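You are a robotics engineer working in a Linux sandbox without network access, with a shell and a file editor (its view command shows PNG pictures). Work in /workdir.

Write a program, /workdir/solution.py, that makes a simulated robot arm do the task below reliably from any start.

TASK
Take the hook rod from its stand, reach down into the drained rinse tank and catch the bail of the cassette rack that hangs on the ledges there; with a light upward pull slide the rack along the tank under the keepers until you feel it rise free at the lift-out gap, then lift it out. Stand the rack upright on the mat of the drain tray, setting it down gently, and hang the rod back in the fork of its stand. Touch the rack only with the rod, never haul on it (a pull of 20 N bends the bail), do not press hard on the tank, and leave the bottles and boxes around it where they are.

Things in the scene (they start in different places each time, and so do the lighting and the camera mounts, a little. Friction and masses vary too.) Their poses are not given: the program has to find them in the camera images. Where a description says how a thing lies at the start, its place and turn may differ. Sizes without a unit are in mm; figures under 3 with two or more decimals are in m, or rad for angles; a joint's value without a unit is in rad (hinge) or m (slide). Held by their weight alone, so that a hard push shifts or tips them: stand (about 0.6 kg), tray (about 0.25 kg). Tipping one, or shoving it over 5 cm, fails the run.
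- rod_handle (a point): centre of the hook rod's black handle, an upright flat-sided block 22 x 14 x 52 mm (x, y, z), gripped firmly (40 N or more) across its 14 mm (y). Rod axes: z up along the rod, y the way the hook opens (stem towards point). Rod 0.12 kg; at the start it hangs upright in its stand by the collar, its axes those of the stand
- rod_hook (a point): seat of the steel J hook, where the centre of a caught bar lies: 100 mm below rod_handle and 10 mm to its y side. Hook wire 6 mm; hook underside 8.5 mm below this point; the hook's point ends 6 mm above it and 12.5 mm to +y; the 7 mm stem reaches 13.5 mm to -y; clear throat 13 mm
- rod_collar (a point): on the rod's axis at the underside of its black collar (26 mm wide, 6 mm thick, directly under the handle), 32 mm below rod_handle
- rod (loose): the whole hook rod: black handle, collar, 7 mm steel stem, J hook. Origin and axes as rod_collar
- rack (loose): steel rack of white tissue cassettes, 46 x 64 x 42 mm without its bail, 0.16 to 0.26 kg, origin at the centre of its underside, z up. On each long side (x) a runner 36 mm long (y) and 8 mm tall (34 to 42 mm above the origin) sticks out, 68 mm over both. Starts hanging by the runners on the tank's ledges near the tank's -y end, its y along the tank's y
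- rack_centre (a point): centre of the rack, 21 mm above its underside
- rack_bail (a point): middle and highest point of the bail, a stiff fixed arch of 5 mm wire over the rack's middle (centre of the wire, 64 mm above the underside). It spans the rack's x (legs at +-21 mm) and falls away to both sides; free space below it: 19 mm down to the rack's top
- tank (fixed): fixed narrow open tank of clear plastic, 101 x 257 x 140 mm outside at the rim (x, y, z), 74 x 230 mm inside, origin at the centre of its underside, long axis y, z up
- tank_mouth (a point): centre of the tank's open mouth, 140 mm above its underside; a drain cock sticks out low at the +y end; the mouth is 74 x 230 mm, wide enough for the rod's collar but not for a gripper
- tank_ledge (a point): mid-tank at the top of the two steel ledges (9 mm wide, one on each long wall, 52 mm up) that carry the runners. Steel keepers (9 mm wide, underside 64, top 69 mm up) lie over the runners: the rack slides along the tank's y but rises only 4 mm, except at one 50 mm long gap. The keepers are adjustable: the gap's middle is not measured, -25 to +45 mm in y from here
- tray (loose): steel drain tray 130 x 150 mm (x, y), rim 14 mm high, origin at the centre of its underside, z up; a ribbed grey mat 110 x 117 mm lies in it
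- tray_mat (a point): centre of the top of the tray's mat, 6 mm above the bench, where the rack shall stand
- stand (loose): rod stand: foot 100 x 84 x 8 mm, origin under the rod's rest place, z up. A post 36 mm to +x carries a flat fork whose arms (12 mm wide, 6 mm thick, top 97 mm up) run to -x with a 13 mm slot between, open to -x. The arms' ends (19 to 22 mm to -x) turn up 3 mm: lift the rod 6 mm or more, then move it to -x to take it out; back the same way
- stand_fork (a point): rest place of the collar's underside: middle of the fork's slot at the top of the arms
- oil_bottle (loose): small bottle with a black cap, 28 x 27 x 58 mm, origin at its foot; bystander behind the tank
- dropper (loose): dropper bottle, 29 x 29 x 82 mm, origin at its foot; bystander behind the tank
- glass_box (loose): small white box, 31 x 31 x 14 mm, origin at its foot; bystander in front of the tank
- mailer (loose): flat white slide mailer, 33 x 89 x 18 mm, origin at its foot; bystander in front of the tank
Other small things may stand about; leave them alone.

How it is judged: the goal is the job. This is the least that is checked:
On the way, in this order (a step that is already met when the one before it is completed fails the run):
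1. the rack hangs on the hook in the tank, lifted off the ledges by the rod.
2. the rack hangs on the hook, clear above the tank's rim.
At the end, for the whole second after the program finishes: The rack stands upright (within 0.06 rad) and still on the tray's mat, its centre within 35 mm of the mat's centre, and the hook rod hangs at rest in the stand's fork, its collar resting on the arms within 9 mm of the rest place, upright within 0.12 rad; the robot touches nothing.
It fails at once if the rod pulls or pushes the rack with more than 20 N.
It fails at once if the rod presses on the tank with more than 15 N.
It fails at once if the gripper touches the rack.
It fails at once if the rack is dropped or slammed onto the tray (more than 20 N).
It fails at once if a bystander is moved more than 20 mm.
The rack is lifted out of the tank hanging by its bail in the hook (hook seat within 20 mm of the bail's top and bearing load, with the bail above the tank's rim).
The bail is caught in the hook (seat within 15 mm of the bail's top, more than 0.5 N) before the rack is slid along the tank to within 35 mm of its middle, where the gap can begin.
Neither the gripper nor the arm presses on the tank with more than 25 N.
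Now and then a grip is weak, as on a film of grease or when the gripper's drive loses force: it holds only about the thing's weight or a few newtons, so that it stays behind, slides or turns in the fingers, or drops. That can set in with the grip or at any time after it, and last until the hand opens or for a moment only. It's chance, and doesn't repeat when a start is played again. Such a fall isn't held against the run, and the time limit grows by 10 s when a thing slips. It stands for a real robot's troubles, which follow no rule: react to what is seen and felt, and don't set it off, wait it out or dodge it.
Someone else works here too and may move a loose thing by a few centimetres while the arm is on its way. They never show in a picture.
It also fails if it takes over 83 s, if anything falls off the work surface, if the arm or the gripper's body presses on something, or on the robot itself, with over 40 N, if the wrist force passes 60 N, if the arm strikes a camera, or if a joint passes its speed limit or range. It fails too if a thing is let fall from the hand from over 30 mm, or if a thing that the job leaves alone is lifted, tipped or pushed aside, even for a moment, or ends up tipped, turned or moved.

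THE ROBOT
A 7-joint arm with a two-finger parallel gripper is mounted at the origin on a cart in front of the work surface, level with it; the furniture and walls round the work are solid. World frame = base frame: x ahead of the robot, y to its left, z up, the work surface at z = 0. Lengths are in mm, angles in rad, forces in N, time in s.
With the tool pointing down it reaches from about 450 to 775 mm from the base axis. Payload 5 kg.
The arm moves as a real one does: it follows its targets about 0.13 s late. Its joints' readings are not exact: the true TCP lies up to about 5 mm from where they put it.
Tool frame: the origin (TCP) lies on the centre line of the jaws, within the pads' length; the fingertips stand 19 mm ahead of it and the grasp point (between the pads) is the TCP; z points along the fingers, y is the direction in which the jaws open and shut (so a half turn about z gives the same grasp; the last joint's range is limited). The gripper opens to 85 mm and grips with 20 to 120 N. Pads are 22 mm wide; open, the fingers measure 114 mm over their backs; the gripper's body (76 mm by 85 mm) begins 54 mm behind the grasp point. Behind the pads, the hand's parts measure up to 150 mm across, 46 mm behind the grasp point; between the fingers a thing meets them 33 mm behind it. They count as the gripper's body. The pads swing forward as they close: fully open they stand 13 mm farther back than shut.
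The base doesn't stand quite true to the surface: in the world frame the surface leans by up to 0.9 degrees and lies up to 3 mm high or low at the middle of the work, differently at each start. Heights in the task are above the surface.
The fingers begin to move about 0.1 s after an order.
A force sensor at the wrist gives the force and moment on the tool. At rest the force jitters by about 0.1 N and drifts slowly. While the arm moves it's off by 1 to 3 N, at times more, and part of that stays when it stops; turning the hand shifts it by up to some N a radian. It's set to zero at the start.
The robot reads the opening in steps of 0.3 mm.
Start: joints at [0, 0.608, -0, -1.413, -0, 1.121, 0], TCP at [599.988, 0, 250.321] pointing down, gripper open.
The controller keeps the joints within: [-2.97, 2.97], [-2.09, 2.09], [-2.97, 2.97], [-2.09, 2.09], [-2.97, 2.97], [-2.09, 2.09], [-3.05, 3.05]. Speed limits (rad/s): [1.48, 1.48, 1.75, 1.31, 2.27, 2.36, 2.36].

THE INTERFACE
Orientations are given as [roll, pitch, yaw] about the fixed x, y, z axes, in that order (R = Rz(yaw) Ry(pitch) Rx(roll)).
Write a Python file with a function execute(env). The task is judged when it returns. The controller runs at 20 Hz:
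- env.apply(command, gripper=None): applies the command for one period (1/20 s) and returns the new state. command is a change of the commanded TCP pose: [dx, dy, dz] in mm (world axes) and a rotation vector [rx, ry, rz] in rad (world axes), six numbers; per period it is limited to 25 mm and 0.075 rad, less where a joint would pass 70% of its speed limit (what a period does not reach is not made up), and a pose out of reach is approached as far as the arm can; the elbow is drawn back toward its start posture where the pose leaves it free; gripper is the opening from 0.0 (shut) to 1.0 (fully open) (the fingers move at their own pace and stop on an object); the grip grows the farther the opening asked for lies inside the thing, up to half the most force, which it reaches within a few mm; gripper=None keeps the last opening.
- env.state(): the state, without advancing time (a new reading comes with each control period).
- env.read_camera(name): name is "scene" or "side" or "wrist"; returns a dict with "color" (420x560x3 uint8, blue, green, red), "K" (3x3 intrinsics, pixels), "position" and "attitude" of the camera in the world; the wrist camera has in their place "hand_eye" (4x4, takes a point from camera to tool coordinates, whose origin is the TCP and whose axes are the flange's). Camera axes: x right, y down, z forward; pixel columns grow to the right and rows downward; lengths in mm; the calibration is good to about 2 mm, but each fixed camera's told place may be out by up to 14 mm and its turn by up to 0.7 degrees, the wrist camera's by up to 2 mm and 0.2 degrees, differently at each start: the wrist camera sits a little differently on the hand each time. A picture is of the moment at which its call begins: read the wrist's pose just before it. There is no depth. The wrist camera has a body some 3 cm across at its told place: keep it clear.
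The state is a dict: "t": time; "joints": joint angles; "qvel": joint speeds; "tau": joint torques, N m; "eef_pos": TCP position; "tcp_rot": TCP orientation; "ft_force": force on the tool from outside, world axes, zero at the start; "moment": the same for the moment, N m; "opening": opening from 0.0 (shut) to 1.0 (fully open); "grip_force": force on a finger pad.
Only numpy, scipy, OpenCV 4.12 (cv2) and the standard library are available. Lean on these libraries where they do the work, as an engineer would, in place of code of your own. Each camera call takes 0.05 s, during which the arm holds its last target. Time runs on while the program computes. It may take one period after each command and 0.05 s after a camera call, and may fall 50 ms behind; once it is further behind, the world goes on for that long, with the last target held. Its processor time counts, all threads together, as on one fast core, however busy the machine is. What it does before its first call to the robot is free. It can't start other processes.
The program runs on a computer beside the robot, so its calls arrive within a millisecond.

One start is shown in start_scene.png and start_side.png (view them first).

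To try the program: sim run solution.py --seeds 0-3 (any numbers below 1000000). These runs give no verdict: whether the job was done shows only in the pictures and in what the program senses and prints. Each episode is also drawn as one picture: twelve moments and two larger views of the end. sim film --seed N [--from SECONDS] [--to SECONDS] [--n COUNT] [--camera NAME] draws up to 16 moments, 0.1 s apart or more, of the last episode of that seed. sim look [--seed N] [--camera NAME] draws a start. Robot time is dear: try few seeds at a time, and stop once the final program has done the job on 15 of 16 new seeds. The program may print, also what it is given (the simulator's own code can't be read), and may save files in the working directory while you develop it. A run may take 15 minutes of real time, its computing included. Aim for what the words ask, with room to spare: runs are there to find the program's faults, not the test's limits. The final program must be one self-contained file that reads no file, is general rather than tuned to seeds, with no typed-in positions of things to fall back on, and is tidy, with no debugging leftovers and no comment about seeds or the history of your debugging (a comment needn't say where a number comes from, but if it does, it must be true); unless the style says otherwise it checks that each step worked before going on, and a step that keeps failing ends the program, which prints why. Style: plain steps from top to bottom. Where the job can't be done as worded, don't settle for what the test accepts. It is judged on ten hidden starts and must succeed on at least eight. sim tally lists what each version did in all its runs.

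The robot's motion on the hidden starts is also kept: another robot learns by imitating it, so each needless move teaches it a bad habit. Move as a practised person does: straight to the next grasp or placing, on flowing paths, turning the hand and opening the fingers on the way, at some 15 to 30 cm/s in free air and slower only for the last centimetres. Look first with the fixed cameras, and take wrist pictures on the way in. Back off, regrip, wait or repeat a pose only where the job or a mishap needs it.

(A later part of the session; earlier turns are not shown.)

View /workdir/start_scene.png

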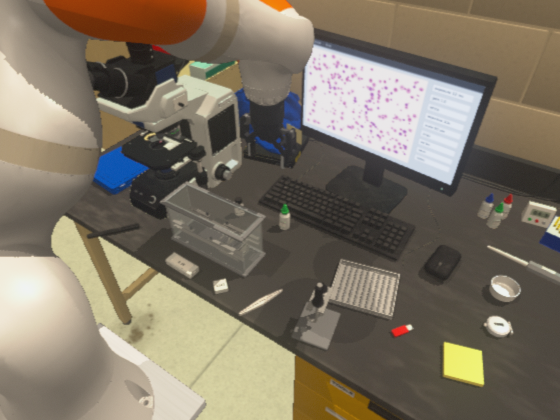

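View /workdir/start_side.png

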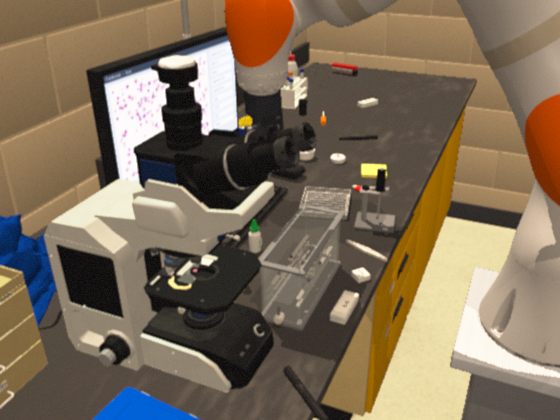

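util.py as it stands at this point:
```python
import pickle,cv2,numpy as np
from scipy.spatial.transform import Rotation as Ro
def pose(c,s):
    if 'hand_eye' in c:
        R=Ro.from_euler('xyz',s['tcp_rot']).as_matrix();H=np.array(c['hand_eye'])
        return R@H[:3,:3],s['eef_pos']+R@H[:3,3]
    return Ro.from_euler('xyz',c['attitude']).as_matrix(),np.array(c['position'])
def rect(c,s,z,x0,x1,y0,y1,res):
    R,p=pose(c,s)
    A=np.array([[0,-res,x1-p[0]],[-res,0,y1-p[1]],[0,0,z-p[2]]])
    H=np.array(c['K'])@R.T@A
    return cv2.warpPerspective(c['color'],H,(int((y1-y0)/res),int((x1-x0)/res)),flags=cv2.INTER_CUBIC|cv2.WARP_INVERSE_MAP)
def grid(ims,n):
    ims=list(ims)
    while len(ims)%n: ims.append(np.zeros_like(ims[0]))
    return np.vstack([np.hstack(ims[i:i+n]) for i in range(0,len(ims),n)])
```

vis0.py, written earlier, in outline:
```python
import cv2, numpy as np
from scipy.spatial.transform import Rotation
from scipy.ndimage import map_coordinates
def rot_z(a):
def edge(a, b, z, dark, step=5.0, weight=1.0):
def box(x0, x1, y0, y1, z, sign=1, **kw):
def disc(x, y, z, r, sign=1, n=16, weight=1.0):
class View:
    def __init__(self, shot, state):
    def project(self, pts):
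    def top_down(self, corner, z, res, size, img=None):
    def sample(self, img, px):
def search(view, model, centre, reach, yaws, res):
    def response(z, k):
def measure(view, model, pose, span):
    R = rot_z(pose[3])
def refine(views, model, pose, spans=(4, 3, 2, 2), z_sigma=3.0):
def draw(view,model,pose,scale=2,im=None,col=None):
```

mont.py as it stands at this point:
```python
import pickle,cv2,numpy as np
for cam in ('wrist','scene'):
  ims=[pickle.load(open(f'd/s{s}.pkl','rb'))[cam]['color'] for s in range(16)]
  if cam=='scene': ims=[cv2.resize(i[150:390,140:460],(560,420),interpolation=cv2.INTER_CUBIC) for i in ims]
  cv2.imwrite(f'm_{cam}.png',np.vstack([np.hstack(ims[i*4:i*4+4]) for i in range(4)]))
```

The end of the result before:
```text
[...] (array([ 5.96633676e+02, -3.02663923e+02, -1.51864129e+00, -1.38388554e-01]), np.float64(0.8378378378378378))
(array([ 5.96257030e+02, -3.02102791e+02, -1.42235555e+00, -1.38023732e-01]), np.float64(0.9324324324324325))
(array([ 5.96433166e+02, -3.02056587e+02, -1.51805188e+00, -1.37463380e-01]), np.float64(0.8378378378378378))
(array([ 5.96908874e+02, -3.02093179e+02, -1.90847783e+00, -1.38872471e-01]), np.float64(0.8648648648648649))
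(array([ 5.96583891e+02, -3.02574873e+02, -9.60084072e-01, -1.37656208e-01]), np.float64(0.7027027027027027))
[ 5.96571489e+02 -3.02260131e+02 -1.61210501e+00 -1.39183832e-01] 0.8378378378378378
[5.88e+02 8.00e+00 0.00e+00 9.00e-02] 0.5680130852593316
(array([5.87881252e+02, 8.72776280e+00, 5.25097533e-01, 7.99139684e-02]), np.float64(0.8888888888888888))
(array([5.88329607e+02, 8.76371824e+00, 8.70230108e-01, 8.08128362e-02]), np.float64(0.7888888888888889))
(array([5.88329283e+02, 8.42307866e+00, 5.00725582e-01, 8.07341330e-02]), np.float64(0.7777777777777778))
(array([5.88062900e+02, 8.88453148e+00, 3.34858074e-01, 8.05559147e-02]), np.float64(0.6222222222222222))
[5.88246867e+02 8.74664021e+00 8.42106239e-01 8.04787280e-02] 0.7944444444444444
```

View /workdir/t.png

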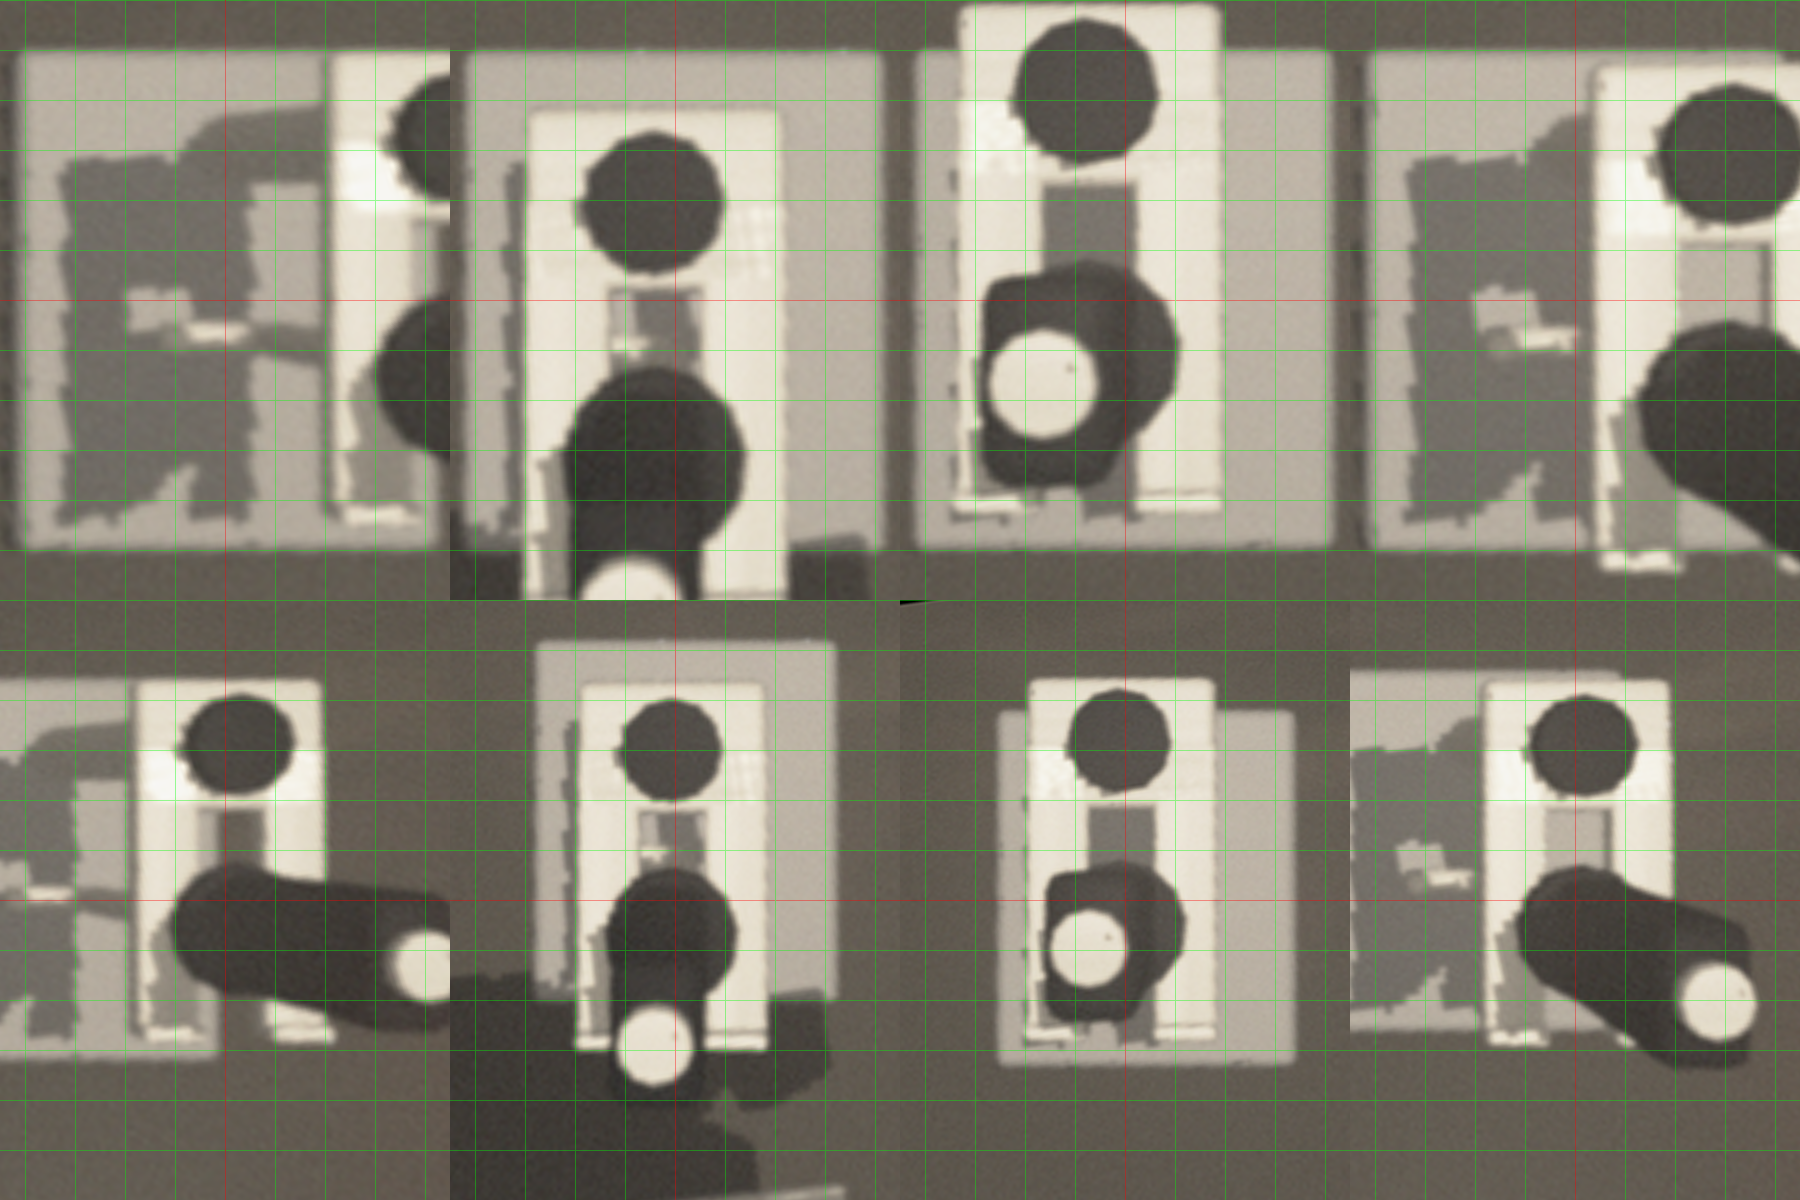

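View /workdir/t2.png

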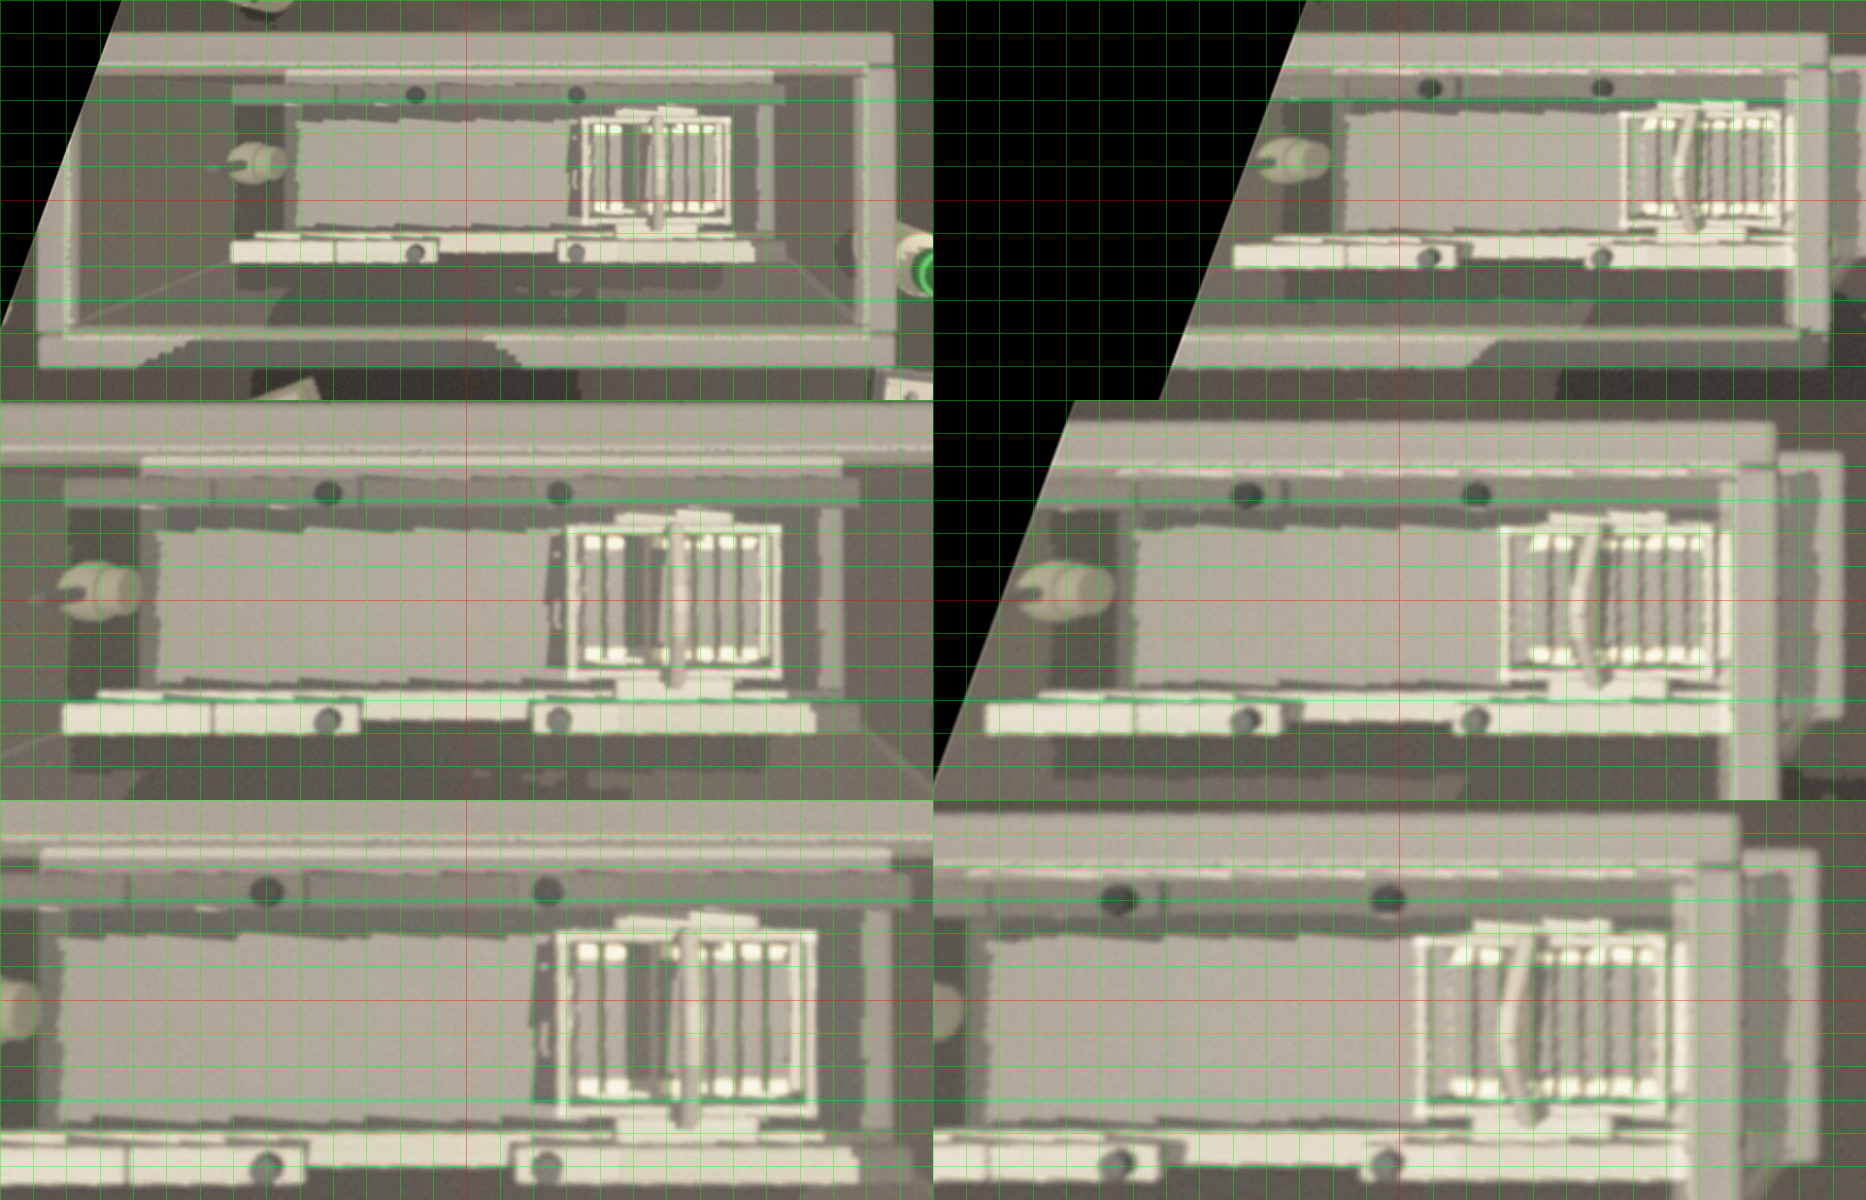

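```bash
cd /workdir; python3 - <<'E'
from util import grid,pickle
from vis0 import *
np.set_printoptions(precision=2,suppress=True,linewidth=200)
log,pics=pickle.load(open('d/p1.pkl','rb'))
V=[View(*p) for p in pics];W=[V[i] for i in (3,4,5,6,8)]
fork=np.vstack([edge((-22,18.5),(50,18.5),97,(0,1),3),edge((-22,-18.5),(50,-18.5),97,(0,-1),3),edge((50,-18.5),(50,18.5),97,(1,0),3),edge((24.5,-6),(24.5,6),97,(-1,0),3),edge((14,6.5),(24,6.5),97,(0,-1),3),edge((14,-6.5),(24,-6.5),97,(0,1),3)])
p=np.array([596.57-6,-302.26+.83,-1.6,-.139])
pf,s=refine(W,box(-44,56,-42,42,8),p);print(pf,s)
p,s=refine(W,fork,p,z_sigma=50);print(p,s)
def loc(q): return rot_z(-p[3])@(q[:3]-p[:3])
for r in (9,9.5,10,10.5):
  q,s=refine(W,disc(0,0,0,r,-1,32),np.r_[p[:3]+rot_z(p[3])@[36,0,101],0],z_sigma=50);print('knob',r,loc(q),s)
for r in (4.5,5,5.5,6):
  q,s=refine(W,disc(0,0,0,r,1,32),np.r_[p[:3]+rot_z(p[3])@[0,0,156],0],spans=(6,5,4,3,2,2),z_sigma=50);print('cap',r,loc(q),s)
ims=[obj_rect(V[i],p,z,60,45) for z in (97,156) for i in (3,5,6,8)]
cv2.imwrite('t.png',grid(ims,4))
tr=box(-65,65,-75,75,14)
p,s=search(V[7],tr,(430,-260,0),(50,50),np.arange(-.6,.6,.03),2);print(p,s)
p,s=refine([V[i] for i in (3,4,5,7)],tr,p);print(p,s)
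cv2.imwrite('t2.png',grid([obj_rect(V[i],p,6,80,90,.25) for i in (7,4)],2))
E
```

View /workdir/t.png

View /workdir/t2.png

```text
[ 590.62 -301.4    -1.93   -0.14] 0.8405405405405405
[ 590.37 -300.92    1.77   -0.14] 0.9228571428571428
knob 9 [ 37.24   0.58 105.16] 0.5125
knob 9.5 [ 37.38   0.08 102.97] 0.83125
knob 10 [ 37.32   0.11 101.11] 0.925
knob 10.5 [37.4  -0.3  98.97] 0.68125
cap 4.5 [  1.31   0.68 159.95] 0.4625
cap 5 [  1.84   0.44 159.24] 0.88125
cap 5.5 [  1.7    0.16 158.27] 1.0
cap 6 [  1.1   -0.24 156.11] 0.5375
[ 424.   -254.      0.     -0.03] 0.5855415207999093
[ 426.4  -254.62    4.33   -0.02] 0.9754464285714286
```

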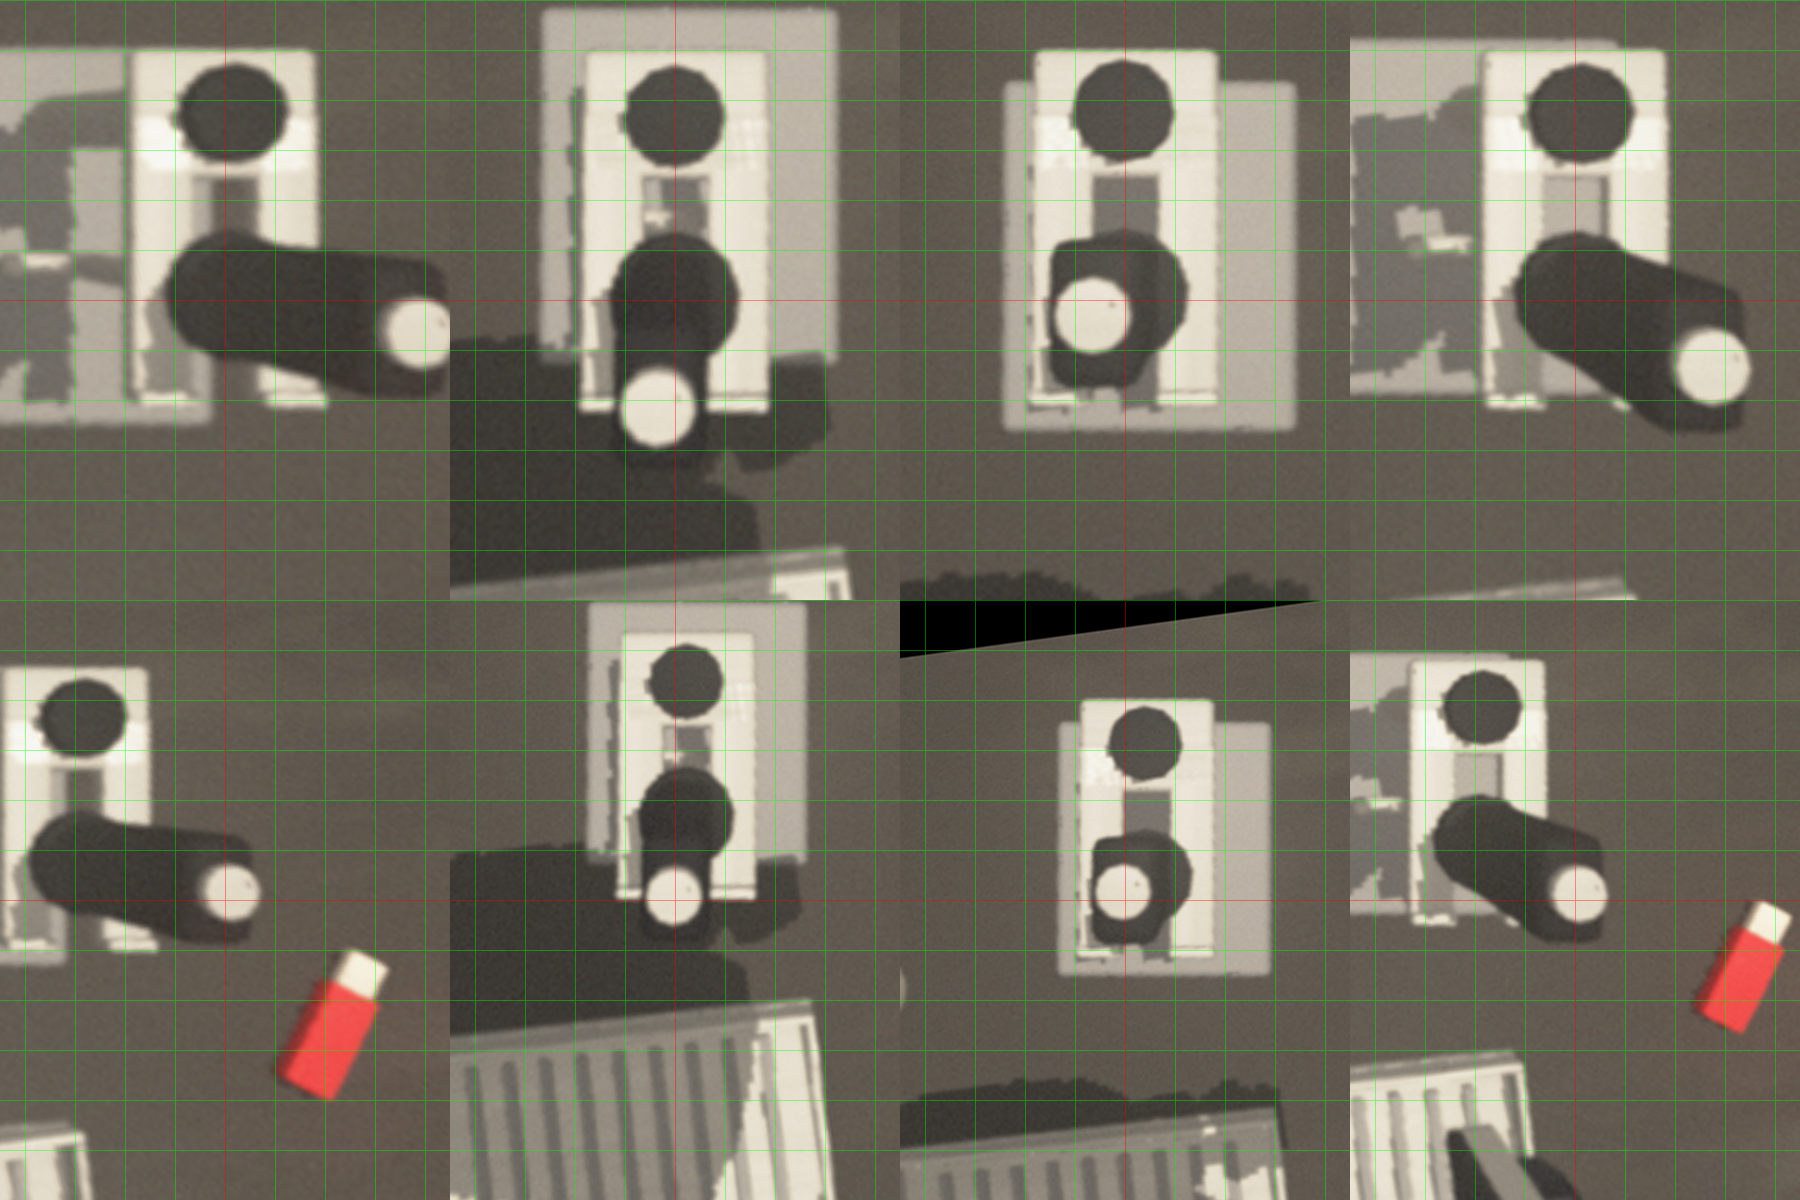

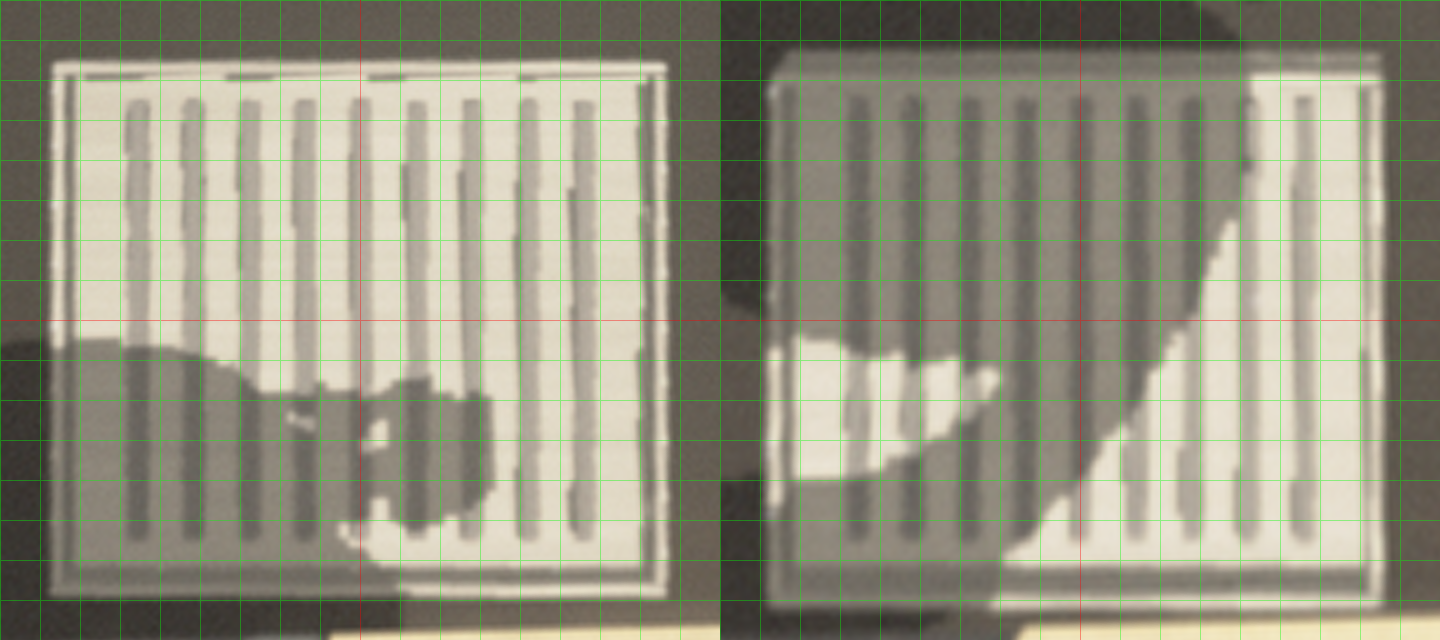

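```bash
cd /workdir; cat > models0.py <<'E'
from vis0 import *
FOOT=box(-45,55,-42,42,5,step=7)
FORK=np.vstack([edge((-19,18.5),(49,18.5),96,(0,1),4),edge((-19,-18.5),(49,-18.5),96,(0,-1),4),edge((49,-18.5),(49,18.5),96,(1,0),4),
  edge((23.3,-5),(23.3,5),96,(-1,0),3),disc(36,0,101,10,-1,20)])
CAP=disc(0,0,158,5.5,1,16)
STAND=np.vstack([FOOT,FORK,CAP])
TANK=np.vstack([box(-50.5,50.5,-128.5,128.5,140,step=10),box(-38,38,-116,116,140,-1,step=14,weight=.2)])
TRAY=np.vstack([box(-65,65,-75,75,13,step=8)]+[edge((-50,y+s*2.8),(50,y+s*2.8),6,(0,-s),25) for y in range(-56,57,14) for s in (-1,1)])
E
cat > t1.py <<'E'
from util import grid,pickle
from models0 import *
import time
np.set_printoptions(precision=2,suppress=True,linewidth=200)
ims=[]
for s in range(16):
    d=pickle.load(open(f'd/s{s}.pkl','rb'));v=View(d['scene'],d['state']);w=View(d['wrist'],d['state']);im=None
    t=time.process_time();o=[]
    for m in (STAND,TANK,TRAY):
        p,sc=search(v,m,(540,-100,0),(210,360),np.arange(-.75,.76,.075 if m is STAND else .04),3)
        p,q=refine([v],m,p,spans=(2,2),z_sigma=.3);im=draw(v,m,p,2,im);o.append(f'{p} {sc:.2f} {q:.2f}')
        if m is TANK:
            p2,sc=search(w,m,p,(30,30),p[3]+np.arange(-.06,.07,.02),2);p2,q=refine([w],m,p2);o.append(f'W {p2-p} {sc:.2f} {q:.2f}')
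    print(s,*o,round(time.process_time()-t,2));ims.append(im[300:760,280:900])
cv2.imwrite('t.png',grid(ims,4))
E
python3 t1.py
```

View /workdir/t.png

```text
0 [ 445.68 -310.6    -0.     -0.06] 0.49 0.69 [442.67  71.32  -0.     0.19] 0.54 0.90 W [ -8.75 -10.49   1.1    0.05] 0.24 0.39 [ 610.78 -322.19    0.01   -0.21] 0.60 0.86 0.21
1 [ 591.65 -304.64   -0.01   -0.16] 0.57 0.83 [588.59   2.11  -0.     0.08] 0.47 0.76 W [-0.67  6.61  0.56 -0.  ] 0.59 0.91 [ 428.55 -257.27    0.     -0.03] 0.65 1.00 0.14
2 [ 424.94 -274.8    -0.     -0.24] 0.45 0.65 [501.78  88.99   0.     0.27] 0.66 0.98 W [ 6.35 -7.62  0.16  0.02] 0.53 0.72 [ 603.86 -298.48    0.      0.08] 0.57 0.90 0.13
3 [ 592.12 -307.53   -0.     -0.12] 0.52 0.70 [509.08  72.99  -0.     0.37] 0.46 0.59 W [10.97 -5.5  -0.05 -0.04] 0.42 0.53 [ 431.73 -285.01   -0.      0.28] 0.61 1.00 0.14
4 [ 608.71 -289.04    0.      0.07] 0.62 0.84 [462.6   54.45  -0.    -0.2 ] 0.49 0.84 W [ 6.62 -2.    0.18 -0.  ] 0.28 0.49 [ 428.88 -274.62    0.01   -0.08] 0.67 0.95 0.13
5 [ 412.21 -260.33   -0.01   -0.27] 0.58 0.83 [549.81 -36.15  -0.01  -0.2 ] 0.56 0.91 W [ 4.75  4.48 -1.36  0.01] 0.44 0.79 [ 578.19 -307.56    0.      0.21] 0.64 0.97 0.13
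6 [ 414.18 -243.62    0.     -0.04] 0.58 0.82 [563.69   2.93   0.    -0.35] 0.55 0.86 W [-10.16 -11.7    4.1   -0.  ] 0.53 0.88 [ 585.26 -310.11    0.01    0.18] 0.60 1.00 0.13
7 [ 592.22 -270.89   -0.      0.28] 0.64 0.81 [561.87   7.93   0.    -0.12] 0.48 0.80 W [7.82 2.83 0.52 0.03] 0.42 0.64 [ 409.27 -259.48    0.      0.02] 0.68 1.00 0.13
8 [ 616.1  -318.83   -0.      0.09] 0.64 0.89 [519.46  -9.57  -0.01   0.32] 0.50 0.79 W [-10.75   8.77  -0.11  -0.01] 0.48 0.78 [ 444.26 -307.38    0.01   -0.05] 0.63 1.00 0.13
9 [ 400.68 -266.62   -0.      0.14] 0.59 0.85 [564.49  58.21   0.     0.38] 0.60 0.89 W [ 4.03 -7.18 -0.66  0.01] 0.61 0.91 [ 577.07 -297.93    0.01    0.17] 0.59 0.99 0.13
10 [ 608.15 -303.45    0.      0.23] 0.66 0.92 [538.19  96.01   0.     0.1 ] 0.42 0.64 W [-15.94  -8.96   0.51   0.03] 0.47 0.70 [ 439.73 -277.97    0.      0.25] 0.59 0.99 0.14
11 [ 584.66 -315.24   -0.      0.05] 0.60 0.77 [503.9   67.57  -0.01   0.11] 0.53 0.76 W [20.82 11.07 -4.01  0.01] 0.41 0.76 [ 421.4  -296.5    -0.01    0.18] 0.66 0.96 0.16
12 [ 420.19 -229.96   -0.     -0.19] 0.58 0.76 [514.94  15.39  -0.     0.01] 0.41 0.74 W [ 2.44 14.75 -0.93 -0.01] 0.46 0.66 [ 603.48 -225.87    0.     -0.02] 0.66 0.87 0.15
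13 [ 427.73 -289.79   -0.     -0.01] 0.62 0.84 [606.24  18.92  -0.     0.02] 0.50 0.78 W [3.35 0.85 1.8  0.01] 0.61 0.83 [ 605.59 -341.83    0.01   -0.06] 0.66 1.00 0.16
14 [ 589.02 -278.72   -0.     -0.12] 0.51 0.81 [543.67 -21.56   0.     0.28] 0.48 0.73 W [  2.14 -12.68  -0.39  -0.01] 0.46 0.66 [ 428.25 -249.64    0.01    0.01] 0.62 1.00 0.15
15 [ 585.14 -339.21   -0.      0.26] 0.63 0.78 [548.42 -10.48  -0.     0.14] 0.50 0.80 W [ 7.21 15.37  0.47  0.03] 0.40 0.66 [ 423.52 -273.72   -0.      0.22] 0.69 1.00 0.16
```

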